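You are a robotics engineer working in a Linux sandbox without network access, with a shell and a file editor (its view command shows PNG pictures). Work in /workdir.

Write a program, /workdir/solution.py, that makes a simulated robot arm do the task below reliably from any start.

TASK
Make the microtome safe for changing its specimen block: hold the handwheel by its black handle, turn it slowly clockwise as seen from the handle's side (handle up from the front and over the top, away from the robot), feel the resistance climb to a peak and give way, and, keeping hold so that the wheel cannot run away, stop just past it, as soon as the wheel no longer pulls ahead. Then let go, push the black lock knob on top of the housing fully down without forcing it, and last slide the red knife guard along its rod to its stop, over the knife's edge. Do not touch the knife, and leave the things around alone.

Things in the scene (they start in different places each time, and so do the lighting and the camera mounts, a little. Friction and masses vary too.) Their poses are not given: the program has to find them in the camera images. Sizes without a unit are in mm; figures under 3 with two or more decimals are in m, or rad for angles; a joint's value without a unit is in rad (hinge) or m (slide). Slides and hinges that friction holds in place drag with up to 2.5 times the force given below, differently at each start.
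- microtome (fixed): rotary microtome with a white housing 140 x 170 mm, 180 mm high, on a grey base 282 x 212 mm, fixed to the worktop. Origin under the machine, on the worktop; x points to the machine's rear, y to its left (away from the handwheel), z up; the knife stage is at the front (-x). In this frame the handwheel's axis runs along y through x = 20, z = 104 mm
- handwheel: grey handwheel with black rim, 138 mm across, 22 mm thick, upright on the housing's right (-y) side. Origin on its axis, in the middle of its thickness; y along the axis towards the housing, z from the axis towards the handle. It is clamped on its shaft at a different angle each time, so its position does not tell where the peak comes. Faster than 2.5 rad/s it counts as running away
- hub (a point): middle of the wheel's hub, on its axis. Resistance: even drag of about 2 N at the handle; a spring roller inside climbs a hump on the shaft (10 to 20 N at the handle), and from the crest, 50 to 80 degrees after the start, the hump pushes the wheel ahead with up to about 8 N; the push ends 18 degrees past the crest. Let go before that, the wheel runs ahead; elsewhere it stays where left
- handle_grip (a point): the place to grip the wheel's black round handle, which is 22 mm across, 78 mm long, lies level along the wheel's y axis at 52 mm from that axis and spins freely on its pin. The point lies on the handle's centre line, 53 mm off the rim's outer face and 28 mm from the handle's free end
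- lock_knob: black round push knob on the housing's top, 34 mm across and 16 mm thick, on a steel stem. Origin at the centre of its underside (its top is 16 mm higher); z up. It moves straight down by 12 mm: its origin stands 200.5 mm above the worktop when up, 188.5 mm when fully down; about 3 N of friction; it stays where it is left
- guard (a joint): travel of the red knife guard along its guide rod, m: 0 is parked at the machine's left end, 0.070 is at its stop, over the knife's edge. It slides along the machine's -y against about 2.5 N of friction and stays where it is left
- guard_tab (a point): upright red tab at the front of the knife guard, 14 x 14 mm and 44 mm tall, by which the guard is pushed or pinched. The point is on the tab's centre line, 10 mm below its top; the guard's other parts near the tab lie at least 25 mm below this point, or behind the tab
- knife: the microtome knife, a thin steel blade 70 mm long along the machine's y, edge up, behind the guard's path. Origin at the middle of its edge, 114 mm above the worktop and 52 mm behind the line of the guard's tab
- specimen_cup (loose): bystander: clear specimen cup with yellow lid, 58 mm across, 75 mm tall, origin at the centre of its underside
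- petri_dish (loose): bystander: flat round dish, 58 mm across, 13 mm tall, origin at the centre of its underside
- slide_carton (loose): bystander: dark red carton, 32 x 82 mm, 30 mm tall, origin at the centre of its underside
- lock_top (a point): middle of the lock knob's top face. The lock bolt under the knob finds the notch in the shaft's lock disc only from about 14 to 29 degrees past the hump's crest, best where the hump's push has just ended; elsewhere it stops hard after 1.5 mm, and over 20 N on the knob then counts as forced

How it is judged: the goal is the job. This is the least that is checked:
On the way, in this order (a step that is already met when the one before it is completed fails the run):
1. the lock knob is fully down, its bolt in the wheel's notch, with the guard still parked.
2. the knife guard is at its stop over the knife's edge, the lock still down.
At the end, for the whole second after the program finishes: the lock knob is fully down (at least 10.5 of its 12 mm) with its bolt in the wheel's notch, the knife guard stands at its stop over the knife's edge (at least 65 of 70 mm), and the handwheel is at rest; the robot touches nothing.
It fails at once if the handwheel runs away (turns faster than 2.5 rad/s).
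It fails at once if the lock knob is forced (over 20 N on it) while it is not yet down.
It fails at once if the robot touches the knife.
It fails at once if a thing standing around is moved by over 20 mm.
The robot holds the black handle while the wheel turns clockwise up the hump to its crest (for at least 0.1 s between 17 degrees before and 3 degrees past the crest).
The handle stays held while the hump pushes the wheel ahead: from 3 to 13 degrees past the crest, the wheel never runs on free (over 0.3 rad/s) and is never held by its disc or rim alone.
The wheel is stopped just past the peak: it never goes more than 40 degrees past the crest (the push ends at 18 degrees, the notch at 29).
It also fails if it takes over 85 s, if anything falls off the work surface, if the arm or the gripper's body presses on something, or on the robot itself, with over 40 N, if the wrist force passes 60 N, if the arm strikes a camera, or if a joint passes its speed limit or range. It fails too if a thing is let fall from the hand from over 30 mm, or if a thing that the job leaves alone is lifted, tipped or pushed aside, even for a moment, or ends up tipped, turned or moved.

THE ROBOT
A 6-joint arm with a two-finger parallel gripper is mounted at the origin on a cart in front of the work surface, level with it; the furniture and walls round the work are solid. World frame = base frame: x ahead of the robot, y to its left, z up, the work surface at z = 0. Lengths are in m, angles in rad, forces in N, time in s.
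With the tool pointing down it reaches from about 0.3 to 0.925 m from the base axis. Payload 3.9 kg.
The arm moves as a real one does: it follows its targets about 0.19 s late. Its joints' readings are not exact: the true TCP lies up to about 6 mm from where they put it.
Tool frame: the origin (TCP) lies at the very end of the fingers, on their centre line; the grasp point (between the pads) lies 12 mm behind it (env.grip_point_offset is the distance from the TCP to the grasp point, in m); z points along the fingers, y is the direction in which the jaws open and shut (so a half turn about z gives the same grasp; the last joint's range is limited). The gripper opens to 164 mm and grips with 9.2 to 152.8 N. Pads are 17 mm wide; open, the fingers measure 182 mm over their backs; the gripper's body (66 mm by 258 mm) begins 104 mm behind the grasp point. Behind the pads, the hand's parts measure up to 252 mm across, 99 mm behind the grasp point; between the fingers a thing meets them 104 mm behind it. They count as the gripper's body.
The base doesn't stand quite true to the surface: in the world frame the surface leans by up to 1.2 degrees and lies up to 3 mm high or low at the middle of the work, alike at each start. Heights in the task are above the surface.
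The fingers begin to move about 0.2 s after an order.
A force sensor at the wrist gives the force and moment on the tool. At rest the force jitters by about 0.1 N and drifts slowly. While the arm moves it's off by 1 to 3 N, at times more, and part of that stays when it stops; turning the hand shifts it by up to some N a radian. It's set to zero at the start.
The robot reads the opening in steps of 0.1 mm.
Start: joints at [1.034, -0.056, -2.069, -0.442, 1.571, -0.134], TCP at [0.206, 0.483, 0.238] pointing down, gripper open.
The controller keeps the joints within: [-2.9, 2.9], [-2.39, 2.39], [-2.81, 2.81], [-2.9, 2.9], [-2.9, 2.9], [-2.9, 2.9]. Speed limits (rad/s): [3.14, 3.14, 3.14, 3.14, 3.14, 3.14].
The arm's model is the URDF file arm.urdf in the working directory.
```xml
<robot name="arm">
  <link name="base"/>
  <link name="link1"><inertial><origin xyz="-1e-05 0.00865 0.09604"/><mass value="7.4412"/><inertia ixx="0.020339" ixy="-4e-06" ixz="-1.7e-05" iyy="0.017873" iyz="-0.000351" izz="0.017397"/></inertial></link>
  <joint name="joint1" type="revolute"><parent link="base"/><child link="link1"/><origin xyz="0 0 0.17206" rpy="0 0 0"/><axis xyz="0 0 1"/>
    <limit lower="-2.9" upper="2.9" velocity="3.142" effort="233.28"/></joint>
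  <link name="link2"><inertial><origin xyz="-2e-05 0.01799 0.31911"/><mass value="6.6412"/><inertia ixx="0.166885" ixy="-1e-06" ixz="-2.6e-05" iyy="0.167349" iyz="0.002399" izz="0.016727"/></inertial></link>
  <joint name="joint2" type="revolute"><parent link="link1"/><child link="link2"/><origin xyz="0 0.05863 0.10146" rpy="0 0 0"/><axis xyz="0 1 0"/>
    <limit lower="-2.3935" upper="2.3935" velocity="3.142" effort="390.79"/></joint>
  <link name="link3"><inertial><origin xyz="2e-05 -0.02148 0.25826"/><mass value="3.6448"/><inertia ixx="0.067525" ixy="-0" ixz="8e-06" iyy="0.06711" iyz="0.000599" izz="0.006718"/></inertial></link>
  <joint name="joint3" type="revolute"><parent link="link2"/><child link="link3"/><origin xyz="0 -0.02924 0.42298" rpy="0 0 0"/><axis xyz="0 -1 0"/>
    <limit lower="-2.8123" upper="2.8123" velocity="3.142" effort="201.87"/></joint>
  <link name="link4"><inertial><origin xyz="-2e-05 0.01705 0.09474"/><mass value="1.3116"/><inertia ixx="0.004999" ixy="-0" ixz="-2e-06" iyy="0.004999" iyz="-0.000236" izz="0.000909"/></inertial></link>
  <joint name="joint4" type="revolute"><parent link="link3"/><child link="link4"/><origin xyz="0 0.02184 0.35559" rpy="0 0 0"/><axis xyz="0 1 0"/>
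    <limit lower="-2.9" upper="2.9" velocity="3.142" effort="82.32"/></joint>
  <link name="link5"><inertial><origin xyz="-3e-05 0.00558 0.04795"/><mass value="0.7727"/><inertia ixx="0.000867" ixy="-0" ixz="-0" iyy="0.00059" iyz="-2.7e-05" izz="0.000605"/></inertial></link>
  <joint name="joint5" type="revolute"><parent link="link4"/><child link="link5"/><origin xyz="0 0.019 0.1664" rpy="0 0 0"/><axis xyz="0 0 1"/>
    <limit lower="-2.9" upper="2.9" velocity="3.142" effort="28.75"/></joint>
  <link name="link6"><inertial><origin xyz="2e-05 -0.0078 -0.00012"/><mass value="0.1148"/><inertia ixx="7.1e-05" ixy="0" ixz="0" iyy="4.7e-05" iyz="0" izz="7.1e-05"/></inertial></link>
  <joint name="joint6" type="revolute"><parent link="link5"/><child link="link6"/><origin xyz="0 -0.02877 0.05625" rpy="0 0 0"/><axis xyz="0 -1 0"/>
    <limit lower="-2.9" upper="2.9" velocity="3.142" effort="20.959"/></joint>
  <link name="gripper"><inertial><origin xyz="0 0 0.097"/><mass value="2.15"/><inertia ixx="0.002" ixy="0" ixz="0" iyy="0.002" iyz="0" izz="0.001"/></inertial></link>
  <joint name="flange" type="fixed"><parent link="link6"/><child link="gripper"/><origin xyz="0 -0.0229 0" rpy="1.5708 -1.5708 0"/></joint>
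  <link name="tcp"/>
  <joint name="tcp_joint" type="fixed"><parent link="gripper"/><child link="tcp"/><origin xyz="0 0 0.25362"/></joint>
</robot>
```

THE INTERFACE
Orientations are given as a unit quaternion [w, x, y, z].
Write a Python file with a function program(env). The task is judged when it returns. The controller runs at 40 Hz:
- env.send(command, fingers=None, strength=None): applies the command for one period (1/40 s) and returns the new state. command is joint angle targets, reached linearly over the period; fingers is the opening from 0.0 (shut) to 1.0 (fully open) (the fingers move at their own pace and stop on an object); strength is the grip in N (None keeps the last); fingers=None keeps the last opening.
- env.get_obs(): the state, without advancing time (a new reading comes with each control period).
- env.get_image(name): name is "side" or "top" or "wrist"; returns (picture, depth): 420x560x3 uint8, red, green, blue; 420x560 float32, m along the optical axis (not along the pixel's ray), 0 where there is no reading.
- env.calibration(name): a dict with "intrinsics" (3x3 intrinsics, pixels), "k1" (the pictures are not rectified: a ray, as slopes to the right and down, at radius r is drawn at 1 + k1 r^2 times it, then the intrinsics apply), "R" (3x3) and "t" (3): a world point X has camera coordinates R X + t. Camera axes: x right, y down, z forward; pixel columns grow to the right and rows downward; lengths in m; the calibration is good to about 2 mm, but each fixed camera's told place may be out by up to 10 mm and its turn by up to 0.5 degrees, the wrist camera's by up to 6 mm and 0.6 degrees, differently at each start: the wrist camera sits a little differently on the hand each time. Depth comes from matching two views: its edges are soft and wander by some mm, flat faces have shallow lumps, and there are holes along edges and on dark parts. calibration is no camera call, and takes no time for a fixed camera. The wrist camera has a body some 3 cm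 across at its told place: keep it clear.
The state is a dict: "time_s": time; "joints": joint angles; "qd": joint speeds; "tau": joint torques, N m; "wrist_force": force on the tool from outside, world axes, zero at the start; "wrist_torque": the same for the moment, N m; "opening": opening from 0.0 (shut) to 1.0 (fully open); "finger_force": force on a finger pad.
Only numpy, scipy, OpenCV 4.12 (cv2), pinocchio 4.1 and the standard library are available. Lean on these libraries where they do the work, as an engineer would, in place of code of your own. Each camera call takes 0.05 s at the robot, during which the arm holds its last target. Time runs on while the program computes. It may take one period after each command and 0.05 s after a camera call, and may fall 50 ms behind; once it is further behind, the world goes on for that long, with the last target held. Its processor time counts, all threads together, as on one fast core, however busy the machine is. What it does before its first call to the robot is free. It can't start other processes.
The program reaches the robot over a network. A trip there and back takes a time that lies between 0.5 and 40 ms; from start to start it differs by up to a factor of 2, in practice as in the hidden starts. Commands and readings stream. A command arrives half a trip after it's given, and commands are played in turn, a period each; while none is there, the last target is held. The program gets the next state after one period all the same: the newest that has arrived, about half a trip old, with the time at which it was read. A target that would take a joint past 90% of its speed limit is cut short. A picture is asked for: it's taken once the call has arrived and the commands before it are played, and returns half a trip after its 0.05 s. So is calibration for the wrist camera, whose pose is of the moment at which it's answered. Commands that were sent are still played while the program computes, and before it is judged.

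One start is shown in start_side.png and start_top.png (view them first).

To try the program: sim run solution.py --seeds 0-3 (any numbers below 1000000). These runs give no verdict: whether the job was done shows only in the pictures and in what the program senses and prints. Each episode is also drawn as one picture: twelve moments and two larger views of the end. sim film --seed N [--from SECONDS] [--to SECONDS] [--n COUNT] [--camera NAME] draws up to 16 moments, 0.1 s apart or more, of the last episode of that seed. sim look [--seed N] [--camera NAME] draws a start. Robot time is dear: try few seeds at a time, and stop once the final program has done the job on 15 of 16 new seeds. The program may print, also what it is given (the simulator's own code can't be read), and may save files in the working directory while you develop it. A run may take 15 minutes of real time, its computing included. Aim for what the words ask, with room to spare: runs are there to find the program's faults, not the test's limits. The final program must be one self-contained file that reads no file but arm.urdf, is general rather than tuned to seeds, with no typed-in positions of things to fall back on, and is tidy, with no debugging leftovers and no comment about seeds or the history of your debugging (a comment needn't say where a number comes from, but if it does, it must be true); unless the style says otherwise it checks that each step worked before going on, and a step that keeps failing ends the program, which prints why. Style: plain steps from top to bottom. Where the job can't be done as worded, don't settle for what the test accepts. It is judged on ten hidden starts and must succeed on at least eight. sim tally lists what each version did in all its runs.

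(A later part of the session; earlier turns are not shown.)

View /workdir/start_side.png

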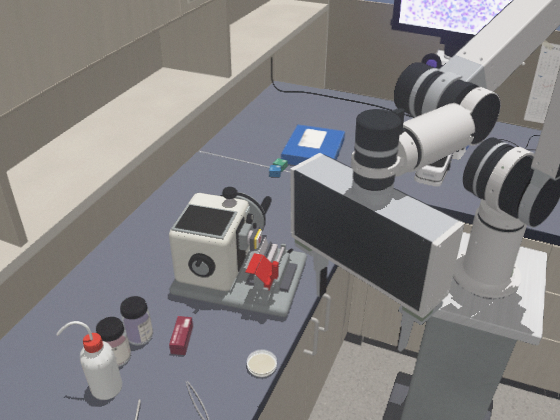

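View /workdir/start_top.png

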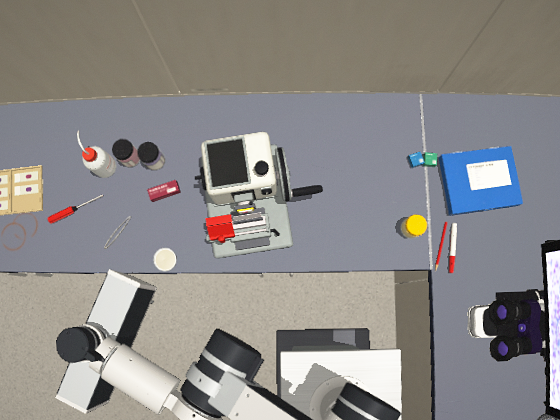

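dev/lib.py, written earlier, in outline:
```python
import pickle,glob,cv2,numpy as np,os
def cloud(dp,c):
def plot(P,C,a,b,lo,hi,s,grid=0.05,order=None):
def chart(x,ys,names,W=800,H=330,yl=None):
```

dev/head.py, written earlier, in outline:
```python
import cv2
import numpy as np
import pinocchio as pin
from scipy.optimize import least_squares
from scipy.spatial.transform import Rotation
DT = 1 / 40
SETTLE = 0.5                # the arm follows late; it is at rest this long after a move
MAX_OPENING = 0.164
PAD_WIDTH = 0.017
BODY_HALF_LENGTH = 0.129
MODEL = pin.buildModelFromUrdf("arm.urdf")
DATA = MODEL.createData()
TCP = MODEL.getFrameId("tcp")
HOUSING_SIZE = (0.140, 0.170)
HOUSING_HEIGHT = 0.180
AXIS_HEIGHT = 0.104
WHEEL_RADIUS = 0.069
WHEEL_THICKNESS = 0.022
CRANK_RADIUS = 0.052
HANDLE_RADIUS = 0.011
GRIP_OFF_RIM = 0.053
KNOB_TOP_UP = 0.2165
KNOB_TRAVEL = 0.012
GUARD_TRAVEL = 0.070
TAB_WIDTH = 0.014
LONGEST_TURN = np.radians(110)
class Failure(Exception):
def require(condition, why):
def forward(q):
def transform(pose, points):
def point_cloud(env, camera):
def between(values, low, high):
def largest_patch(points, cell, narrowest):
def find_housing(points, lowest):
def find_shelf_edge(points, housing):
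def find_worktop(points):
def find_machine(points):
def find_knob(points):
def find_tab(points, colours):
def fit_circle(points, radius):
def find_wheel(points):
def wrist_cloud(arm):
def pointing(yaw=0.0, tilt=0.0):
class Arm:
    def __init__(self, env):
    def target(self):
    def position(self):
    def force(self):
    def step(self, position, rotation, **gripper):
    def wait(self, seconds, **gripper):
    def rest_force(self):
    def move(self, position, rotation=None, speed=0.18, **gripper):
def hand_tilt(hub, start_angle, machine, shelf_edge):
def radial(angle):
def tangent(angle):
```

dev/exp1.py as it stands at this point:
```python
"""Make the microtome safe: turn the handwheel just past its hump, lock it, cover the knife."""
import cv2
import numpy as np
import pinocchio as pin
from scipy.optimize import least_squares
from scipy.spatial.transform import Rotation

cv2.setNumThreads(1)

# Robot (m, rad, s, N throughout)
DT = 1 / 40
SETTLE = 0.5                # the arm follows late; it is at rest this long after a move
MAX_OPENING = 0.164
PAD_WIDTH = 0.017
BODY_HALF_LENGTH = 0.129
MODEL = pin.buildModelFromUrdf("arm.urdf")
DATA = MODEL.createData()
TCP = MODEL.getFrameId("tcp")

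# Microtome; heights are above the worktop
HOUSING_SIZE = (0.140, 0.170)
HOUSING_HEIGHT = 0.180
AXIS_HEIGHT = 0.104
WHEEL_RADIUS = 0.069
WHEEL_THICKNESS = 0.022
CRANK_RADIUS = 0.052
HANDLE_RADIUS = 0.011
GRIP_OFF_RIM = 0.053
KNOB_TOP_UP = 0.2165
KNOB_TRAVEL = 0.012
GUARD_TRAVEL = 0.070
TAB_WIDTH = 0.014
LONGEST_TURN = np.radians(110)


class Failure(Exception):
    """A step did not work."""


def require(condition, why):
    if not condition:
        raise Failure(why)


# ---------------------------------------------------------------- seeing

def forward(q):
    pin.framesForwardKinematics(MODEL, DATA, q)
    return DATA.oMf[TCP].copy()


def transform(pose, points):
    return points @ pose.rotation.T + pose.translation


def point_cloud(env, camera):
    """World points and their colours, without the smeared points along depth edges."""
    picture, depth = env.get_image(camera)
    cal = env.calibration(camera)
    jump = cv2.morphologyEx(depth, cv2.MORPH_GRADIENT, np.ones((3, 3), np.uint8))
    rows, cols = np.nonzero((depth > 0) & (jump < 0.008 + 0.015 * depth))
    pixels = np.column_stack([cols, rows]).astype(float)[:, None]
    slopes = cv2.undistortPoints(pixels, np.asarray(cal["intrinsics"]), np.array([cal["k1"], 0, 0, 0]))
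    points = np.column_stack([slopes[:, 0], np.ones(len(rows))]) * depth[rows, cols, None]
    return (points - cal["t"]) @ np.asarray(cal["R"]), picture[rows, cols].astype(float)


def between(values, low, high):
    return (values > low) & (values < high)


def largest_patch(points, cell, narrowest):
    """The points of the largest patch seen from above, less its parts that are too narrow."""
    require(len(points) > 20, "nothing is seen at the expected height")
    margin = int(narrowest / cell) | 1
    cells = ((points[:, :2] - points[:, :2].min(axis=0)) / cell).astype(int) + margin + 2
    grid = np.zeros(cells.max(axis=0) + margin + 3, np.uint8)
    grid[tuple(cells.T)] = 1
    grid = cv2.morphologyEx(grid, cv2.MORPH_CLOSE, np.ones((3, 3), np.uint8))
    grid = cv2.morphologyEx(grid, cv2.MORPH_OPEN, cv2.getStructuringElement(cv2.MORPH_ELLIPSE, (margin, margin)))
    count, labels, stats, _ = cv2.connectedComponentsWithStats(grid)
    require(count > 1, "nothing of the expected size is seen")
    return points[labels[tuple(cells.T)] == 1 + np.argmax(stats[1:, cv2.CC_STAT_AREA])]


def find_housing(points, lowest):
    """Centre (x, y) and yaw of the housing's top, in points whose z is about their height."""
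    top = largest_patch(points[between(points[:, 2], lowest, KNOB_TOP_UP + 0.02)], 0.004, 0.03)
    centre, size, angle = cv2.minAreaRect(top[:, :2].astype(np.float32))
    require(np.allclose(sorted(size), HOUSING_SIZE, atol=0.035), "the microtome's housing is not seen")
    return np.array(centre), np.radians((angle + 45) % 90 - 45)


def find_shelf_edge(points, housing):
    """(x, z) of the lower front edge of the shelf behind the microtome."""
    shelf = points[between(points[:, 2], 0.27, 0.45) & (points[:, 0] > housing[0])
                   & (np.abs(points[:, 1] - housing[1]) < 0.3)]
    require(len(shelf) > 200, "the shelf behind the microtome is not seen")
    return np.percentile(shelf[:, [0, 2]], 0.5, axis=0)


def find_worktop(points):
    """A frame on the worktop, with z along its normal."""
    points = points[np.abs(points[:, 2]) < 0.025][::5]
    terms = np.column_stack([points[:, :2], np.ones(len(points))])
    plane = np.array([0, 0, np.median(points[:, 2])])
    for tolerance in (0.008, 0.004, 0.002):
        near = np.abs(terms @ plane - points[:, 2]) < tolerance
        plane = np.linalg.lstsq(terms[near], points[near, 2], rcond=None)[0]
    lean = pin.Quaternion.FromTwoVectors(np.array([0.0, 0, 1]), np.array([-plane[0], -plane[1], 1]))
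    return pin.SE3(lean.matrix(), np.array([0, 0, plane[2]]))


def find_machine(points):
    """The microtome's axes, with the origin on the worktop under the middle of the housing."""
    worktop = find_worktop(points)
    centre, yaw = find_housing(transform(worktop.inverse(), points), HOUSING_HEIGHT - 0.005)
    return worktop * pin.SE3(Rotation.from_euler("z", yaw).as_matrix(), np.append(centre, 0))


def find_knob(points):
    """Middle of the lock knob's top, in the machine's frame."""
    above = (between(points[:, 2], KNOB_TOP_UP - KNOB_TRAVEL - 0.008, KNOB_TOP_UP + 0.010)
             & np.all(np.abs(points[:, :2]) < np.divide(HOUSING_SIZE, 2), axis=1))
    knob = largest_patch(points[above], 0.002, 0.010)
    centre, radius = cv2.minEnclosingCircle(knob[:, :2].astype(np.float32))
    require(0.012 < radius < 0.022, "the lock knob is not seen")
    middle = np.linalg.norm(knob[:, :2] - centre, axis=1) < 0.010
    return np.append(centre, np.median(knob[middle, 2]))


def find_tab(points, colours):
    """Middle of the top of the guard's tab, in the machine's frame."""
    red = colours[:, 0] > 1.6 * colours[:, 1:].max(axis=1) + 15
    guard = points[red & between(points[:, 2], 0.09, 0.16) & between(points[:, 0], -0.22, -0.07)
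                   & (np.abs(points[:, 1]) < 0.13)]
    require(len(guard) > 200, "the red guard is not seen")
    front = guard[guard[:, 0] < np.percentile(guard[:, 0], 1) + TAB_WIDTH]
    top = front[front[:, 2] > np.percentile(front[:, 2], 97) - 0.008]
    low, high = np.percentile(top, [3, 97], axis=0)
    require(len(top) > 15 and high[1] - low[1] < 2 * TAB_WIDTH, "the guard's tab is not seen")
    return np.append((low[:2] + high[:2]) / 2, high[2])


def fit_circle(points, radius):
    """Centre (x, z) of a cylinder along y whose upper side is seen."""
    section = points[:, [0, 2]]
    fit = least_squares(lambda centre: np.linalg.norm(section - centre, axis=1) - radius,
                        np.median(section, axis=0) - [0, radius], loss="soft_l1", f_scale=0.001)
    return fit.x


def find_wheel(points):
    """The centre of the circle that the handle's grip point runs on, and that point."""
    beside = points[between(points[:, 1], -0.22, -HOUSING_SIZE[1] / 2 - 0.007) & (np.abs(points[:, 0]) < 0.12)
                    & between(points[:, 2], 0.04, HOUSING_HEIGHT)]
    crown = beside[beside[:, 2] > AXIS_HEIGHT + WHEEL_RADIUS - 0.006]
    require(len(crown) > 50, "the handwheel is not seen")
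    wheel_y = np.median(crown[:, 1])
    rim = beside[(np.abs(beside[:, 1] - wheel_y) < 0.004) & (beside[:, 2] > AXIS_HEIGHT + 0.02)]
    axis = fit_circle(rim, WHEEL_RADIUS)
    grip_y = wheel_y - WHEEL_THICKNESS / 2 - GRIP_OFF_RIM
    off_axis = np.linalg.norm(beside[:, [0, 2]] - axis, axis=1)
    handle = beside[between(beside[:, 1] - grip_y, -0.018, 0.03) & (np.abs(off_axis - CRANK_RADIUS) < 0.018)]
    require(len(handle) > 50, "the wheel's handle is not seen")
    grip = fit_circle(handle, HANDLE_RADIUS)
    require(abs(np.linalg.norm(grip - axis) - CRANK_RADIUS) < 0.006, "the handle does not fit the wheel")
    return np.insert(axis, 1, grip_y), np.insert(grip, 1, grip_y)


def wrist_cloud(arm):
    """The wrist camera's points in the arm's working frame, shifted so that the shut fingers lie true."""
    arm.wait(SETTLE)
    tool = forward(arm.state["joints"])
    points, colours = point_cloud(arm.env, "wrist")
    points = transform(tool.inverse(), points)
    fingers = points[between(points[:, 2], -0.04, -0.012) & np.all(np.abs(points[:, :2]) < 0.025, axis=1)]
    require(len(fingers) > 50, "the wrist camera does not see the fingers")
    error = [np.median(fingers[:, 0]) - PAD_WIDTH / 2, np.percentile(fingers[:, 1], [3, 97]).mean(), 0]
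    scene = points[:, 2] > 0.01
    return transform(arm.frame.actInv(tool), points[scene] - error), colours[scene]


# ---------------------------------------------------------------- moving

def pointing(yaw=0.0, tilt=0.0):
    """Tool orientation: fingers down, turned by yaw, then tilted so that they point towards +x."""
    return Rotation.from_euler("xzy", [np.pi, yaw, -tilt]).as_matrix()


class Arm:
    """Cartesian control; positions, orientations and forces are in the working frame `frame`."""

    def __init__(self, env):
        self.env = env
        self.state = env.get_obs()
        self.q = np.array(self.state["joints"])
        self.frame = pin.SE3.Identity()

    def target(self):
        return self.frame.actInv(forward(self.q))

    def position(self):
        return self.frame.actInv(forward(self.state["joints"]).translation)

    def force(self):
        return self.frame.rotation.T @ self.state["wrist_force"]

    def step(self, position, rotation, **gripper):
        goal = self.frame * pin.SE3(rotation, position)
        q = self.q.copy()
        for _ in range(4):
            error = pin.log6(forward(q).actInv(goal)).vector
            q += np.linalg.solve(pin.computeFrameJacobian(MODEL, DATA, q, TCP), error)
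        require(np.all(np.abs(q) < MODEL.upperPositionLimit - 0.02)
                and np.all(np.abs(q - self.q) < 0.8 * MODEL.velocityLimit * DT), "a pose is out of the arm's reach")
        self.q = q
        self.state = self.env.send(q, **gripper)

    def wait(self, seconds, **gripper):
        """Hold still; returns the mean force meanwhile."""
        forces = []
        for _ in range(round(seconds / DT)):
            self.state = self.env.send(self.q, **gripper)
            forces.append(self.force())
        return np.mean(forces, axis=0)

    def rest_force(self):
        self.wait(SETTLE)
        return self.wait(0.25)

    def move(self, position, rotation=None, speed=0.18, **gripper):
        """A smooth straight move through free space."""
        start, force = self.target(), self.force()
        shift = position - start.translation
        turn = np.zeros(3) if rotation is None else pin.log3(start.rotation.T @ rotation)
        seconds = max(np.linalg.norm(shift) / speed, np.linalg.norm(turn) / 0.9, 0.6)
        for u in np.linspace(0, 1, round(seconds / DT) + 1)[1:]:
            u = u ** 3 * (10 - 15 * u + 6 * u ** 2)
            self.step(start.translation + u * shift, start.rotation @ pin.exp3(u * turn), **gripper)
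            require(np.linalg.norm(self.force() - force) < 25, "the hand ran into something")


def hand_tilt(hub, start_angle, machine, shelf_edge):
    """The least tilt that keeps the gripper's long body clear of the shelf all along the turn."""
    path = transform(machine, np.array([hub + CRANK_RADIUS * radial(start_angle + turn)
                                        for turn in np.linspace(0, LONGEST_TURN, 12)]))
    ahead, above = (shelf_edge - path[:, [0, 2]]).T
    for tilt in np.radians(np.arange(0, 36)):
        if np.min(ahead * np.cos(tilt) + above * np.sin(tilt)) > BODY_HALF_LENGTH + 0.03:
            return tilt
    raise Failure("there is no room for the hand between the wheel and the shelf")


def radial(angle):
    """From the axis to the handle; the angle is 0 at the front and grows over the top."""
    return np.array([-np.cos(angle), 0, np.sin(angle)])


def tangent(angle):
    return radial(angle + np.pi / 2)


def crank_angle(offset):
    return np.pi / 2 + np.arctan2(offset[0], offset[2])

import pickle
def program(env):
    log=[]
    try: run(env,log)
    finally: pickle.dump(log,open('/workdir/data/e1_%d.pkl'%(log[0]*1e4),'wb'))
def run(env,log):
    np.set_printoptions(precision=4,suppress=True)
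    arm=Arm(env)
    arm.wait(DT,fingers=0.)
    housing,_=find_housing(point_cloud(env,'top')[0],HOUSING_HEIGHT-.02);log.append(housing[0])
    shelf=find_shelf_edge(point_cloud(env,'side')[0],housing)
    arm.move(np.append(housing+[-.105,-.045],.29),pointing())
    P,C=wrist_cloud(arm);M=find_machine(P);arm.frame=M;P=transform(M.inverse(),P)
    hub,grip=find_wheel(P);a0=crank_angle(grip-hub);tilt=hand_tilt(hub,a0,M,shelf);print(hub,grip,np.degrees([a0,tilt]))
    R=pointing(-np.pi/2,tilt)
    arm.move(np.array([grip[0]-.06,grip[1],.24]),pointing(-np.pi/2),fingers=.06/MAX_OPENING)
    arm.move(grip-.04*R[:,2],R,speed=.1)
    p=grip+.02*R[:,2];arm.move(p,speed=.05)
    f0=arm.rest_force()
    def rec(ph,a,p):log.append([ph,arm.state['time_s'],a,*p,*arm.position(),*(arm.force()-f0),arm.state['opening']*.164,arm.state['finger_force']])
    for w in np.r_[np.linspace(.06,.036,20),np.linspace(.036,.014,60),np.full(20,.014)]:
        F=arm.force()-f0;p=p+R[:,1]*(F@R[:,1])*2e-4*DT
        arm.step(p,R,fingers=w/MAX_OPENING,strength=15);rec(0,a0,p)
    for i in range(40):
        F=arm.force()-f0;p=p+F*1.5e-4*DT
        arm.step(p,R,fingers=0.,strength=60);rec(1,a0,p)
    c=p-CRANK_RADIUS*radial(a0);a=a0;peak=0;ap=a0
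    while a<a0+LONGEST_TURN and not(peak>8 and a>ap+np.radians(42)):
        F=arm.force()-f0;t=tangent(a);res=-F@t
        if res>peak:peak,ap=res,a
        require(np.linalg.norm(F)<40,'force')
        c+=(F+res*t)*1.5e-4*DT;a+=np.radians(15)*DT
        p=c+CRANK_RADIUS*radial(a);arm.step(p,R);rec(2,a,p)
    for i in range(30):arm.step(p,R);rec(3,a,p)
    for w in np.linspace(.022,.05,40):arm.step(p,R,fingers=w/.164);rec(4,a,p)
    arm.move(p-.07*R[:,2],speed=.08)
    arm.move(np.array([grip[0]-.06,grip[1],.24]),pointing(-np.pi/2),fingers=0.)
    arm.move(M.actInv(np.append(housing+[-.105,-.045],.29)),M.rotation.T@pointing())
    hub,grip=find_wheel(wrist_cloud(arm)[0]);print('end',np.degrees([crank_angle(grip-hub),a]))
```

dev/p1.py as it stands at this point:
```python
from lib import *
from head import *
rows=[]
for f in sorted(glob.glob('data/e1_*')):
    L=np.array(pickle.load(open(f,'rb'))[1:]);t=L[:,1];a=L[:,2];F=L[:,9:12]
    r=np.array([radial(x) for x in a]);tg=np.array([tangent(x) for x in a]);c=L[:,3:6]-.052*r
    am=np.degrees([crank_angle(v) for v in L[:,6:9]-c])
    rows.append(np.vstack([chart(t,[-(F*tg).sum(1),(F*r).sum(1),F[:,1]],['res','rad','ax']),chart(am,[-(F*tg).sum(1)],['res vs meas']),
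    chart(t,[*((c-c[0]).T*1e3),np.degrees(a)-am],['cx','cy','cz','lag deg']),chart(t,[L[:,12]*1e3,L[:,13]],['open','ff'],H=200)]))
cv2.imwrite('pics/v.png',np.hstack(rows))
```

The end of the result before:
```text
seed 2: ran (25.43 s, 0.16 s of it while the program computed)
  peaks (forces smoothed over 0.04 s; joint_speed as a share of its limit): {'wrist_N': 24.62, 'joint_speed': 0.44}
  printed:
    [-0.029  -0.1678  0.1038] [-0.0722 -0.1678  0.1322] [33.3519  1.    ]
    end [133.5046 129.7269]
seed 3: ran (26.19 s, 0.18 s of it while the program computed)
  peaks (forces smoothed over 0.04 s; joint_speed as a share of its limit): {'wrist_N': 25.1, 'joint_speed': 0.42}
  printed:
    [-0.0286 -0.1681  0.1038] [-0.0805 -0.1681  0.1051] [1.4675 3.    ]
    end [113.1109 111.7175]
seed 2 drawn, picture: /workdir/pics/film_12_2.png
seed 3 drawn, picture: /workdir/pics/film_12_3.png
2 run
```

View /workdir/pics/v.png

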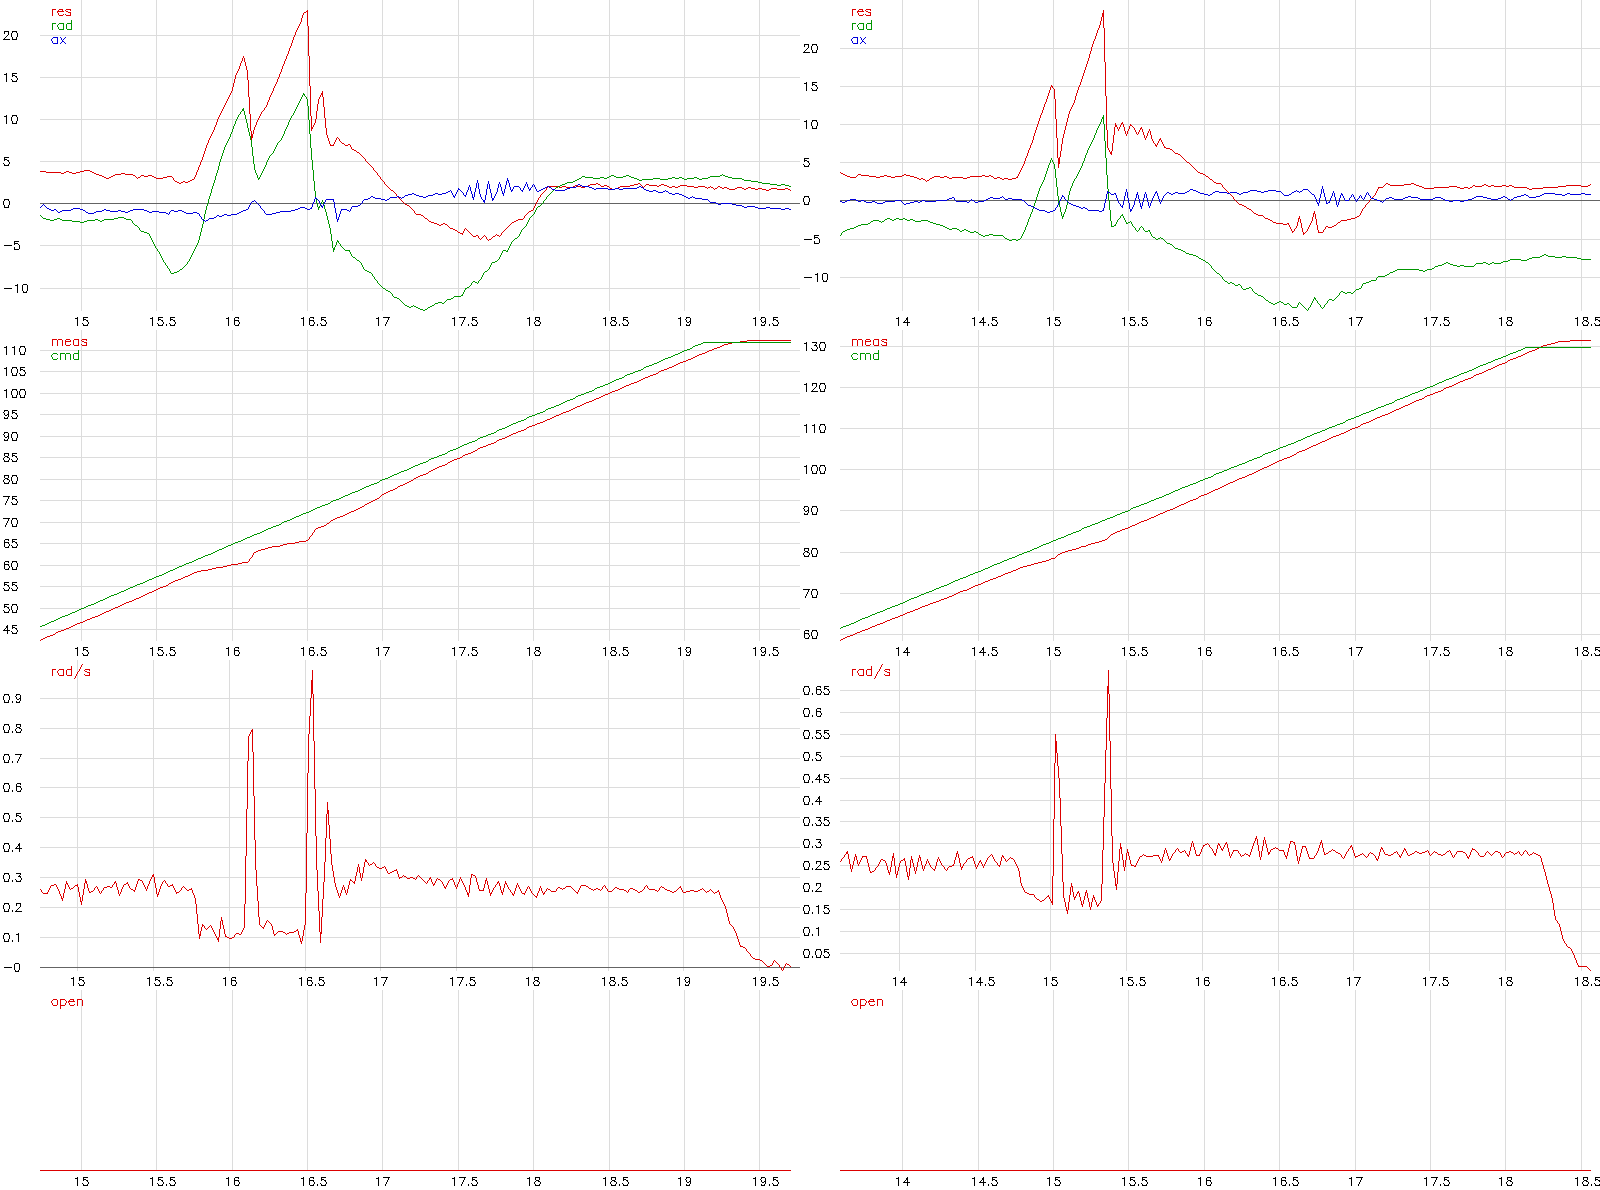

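```bash
cd /workdir; mkdir -p data/old15; mv data/e1_* data/old15; python - <<'E'
s=open('dev/exp1.py').read()
s=s.replace("a+=np.radians(15)*DT","a+=np.radians(15 if a<np.radians(55) else 8)*DT")
s=s.replace("arm.step(p,R);rec(2,a,p)","""arm.step(p,R);rec(2,a,p)
        if 55<np.degrees(a)<82 and len(log)%2==0:
            ims.append((env.get_image('wrist')[0][:300],env.get_obs(),arm.position(),arm.force()-f0,a))
        if np.degrees(a)>97:break""")
s=s.replace("    c=p-CRANK","    ims=[];c=p-CRANK")
s=s[:s.index("    arm.move(p-.07")]+"    pickle.dump(ims,open('/workdir/data/ims.pkl','wb'))\n"
open('dev/exp2.py','w').write(s)
E
sim run dev/exp2.py --seeds 3; python -c "
import pickle,cv2,numpy as np
I=pickle.load(open('data/ims.pkl','rb'));print(len(I));cv2.imwrite('pics/v.png',cv2.resize(np.vstack([I[0][0],I[-1][0]])[...,::-1],None,fx=1.7,fy=1.7))"
```

View /workdir/pics/v.png

```text
seed 3: ran (29.06 s, 0.17 s of it while the program computed)
  peaks (forces smoothed over 0.04 s; joint_speed as a share of its limit): {'wrist_N': 27.3, 'joint_speed': 0.42}
  printed:
    [-0.0286 -0.1681  0.1038] [-0.0805 -0.1681  0.1051] [1.4675 3.    ]
seed 3 drawn, picture: /workdir/pics/film_13_3.png
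1 run
68
```

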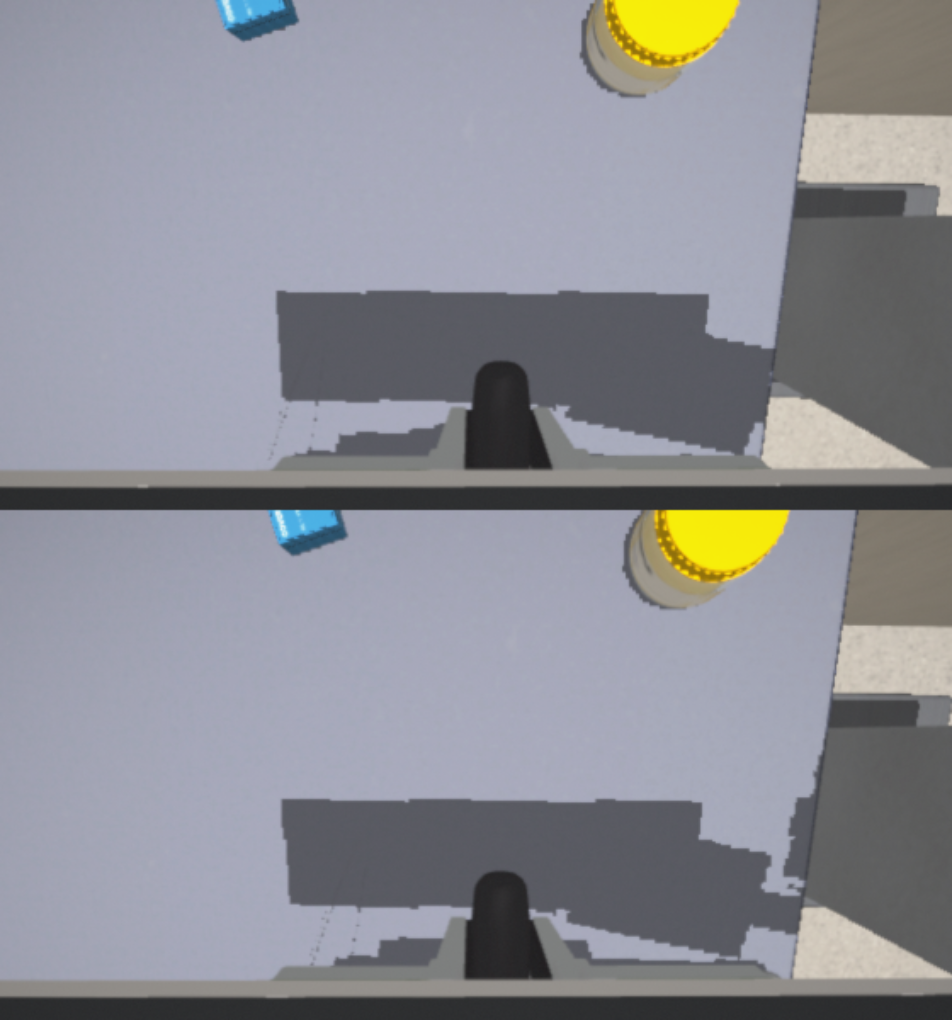

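```bash
cd /workdir; cat > dev/p3.py <<'E'
from lib import *
from head import *
np.set_printoptions(precision=2,suppress=True,linewidth=200)
I=pickle.load(open('data/ims.pkl','rb'))
d=pickle.load(open('data/c2_57338.pkl','rb'));_,c,o=d['w0'];K=c['intrinsics']
TC=forward(o['joints']).inverse()*pin.SE3(c['R'],c['t']).inverse()
out=[]
for im,o,p,F,a in I:
    im=im.astype(float);g=im.mean(2)
    row=g[222:234,268:322].mean(0);w=np.clip((row[:4].mean()-8-row)/(row[:4].mean()-8-45),0,1);hx=(w*np.arange(268,322)).sum()/w.sum()
    # sub-pixel column of the worktop's edge against the floor, and of the cassette
    row=g[74:100,440:500].mean(0);w=np.clip((row-row[:5].mean()-8)/(row[-3:].mean()-row[:5].mean()-16),0,1);ex=500-w.sum()
    b=np.clip((im[2:14,100:230,2]-im[2:14,100:230,0]-30)/25,0,1).mean(0);bx=(b*np.arange(100,230)).sum()/b.sum()
    T=forward(o['joints'])*TC;r=[]
    for u,v,z in((ex,87,.003),(bx,8,.02)):
        ray=T.rotation@np.linalg.solve(K,[u,v,1]);r.append((T.translation+ray*(z-T.translation[2])/ray[2])[0]*1e3)
    out.append([o['time_s'],np.degrees(a),p[0]*1e3,p[2]*1e3,F[0],F[2],hx*.64,*r])
out=np.array(out);out[:,[2,3,6,7,8]]-=out[0,[2,3,6,7,8]];print('t a encx encz Fx Fz handle_mm edge_x cassette_x');print(out[:55])
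E
python dev/p3.py
```

```text
t a encx encz Fx Fz handle_mm edge_x cassette_x
[[ 15.43  55.09   0.     0.    -1.39  -3.93   0.     0.     0.  ]
 [ 15.55  55.49   1.37   1.09  -0.01  -5.52  -0.06  -0.15  -0.3 ]
 [ 15.68  55.89   2.16   1.71   0.86  -7.25  -0.08   0.16  -0.4 ]
 [ 15.82  56.29   2.62   2.08   1.79  -8.07  -0.1   -0.39  -0.48]
 [ 15.95  56.69   3.02   2.25   0.59  -6.45  -0.06  -0.05  -0.44]
 [ 16.07  57.09   3.4    2.38  -0.53  -4.48  -0.01  -0.14  -0.51]
 [ 16.2   57.49   3.72   2.52  -1.68  -3.19   0.01  -0.42  -0.42]
 [ 16.32  57.89   4.07   2.69  -2.35  -1.81   0.07  -0.21  -0.48]
 [ 16.46  58.29   4.36   2.81  -2.92  -1.05   0.07   0.01  -0.5 ]
 [ 16.59  58.69   4.64   2.96  -3.93  -0.54   0.12  -0.05  -0.51]
 [ 16.73  59.09   4.81   3.02  -5.37   0.21   0.17  -0.22  -0.52]
 [ 16.85  59.49   5.01   3.12  -6.39   0.23   0.2   -0.11  -0.5 ]
 [ 16.98  59.89   5.15   3.2   -7.34   0.37   0.23  -0.51  -0.53]
 [ 17.1   60.29   5.25   3.22  -8.18   0.53   0.27  -0.5   -0.57]
 [ 17.23  60.69   5.38   3.3   -9.02   0.57   0.29  -0.47  -0.53]
 [ 17.36  61.09   5.5    3.34  -9.9    0.48   0.33  -0.5   -0.55]
 [ 17.49  61.49   5.62   3.4  -10.93   0.78   0.35  -0.51  -0.56]
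 [ 17.62  61.89   5.75   3.46 -11.9    0.68   0.38  -0.5   -0.53]
 [ 17.74  62.29   5.87   3.53 -12.56   0.73   0.41  -0.53  -0.52]
 [ 17.87  62.69   5.98   3.58 -13.52   0.78   0.44  -0.54  -0.52]
 [ 17.99  63.09   6.12   3.64 -14.35   0.73   0.46  -0.55  -0.52]
 [ 18.12  63.49   6.24   3.71 -15.36   0.77   0.48  -0.55  -0.53]
 [ 18.26  63.89   6.35   3.75 -16.1    0.81   0.52  -0.56  -0.54]
 [ 18.39  64.29   6.47   3.82 -16.99   0.91   0.57  -0.53  -0.5 ]
 [ 18.52  64.69   6.59   3.88 -18.1    0.82   0.6   -0.56  -0.55]
 [ 18.64  65.09   7.65   4.7   -6.56  -0.69   0.26  -0.16  -0.4 ]
 [ 18.77  65.49   8.11   4.96  -9.67  -3.56   0.29  -0.03  -0.42]
 [ 18.9   65.89   8.27   5.01 -10.85  -3.1    0.33   0.02  -0.46]
 [ 19.03  66.29   8.46   5.06 -12.4   -2.32   0.37   0.11  -0.5 ]
 [ 19.17  66.69   8.61   5.1  -13.81  -1.67   0.43   0.16  -0.52]
 [ 19.29  67.09   8.74   5.12 -15.32  -1.06   0.46   0.21  -0.53]
 [ 19.42  67.49   8.9    5.16 -16.56  -0.42   0.51  -0.15  -0.55]
 [ 19.54  67.89   9.05   5.21 -17.8   -0.01   0.56  -0.07  -0.5 ]
 [ 19.68  68.29   9.17   5.24 -18.97   0.46   0.6   -0.07  -0.47]
 [ 19.81  68.69   9.36   5.3  -20.3    0.89   0.65  -0.33  -0.47]
 [ 19.94  69.09   9.51   5.38 -21.43   1.15   0.72  -0.36  -0.39]
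 [ 20.07  69.49   9.61   5.38 -22.7    1.56   0.75  -0.3   -0.41]
 [ 20.19  69.89   9.73   5.42 -23.9    1.65   0.8   -0.26  -0.52]
 [ 20.32  70.29   9.87   5.47 -25.1    1.93   0.85  -0.18  -0.55]
 [ 20.44  70.69  10.02   5.52 -26.29   2.21   0.87  -0.21  -0.51]
 [ 20.57  71.09  10.14   5.55 -27.34   2.44   0.94   0.94   1.14]
 [ 20.71  71.49  12.1    6.97  -7.51  -8.51   0.09   0.22   0.01]
 [ 20.83  71.89  12.81   7.32  -7.11  -9.19   0.09  -0.17  -0.11]
 [ 20.96  72.29  13.25   7.5   -5.9   -9.39   0.08   0.14  -0.23]
 [ 21.08  72.69  13.63   7.62  -5.94  -8.97   0.09   0.38  -0.11]
 [ 21.21  73.09  14.09   7.78  -6.33  -8.38   0.08   0.03  -0.1 ]
 [ 21.34  73.49  14.5    7.89  -6.46  -7.74   0.04   0.17  -0.14]
 [ 21.48  73.89  14.95   8.03  -5.66  -7.49   0.06  -0.04  -0.09]
 [ 21.61  74.29  15.42   8.17  -5.07  -7.59   0.04   0.39  -0.18]
 [ 21.73  74.69  15.95   8.38  -4.71  -8.57   0.     0.13  -0.03]
 [ 21.86  75.09  16.63   8.74  -2.7  -11.99  -0.05  -0.11  -0.1 ]
 [ 21.98  75.49  17.24   8.98  -1.43 -14.55  -0.12   0.23  -0.01]
 [ 22.12  75.89  17.85   9.25  -0.65 -16.6   -0.14   0.16   0.07]
 [ 22.25  76.29  18.42   9.44   0.17 -18.05  -0.16   0.32   0.04]
 [ 22.38  76.69  18.95   9.58   0.58 -18.26  -0.18   0.35  -0.06]]
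```

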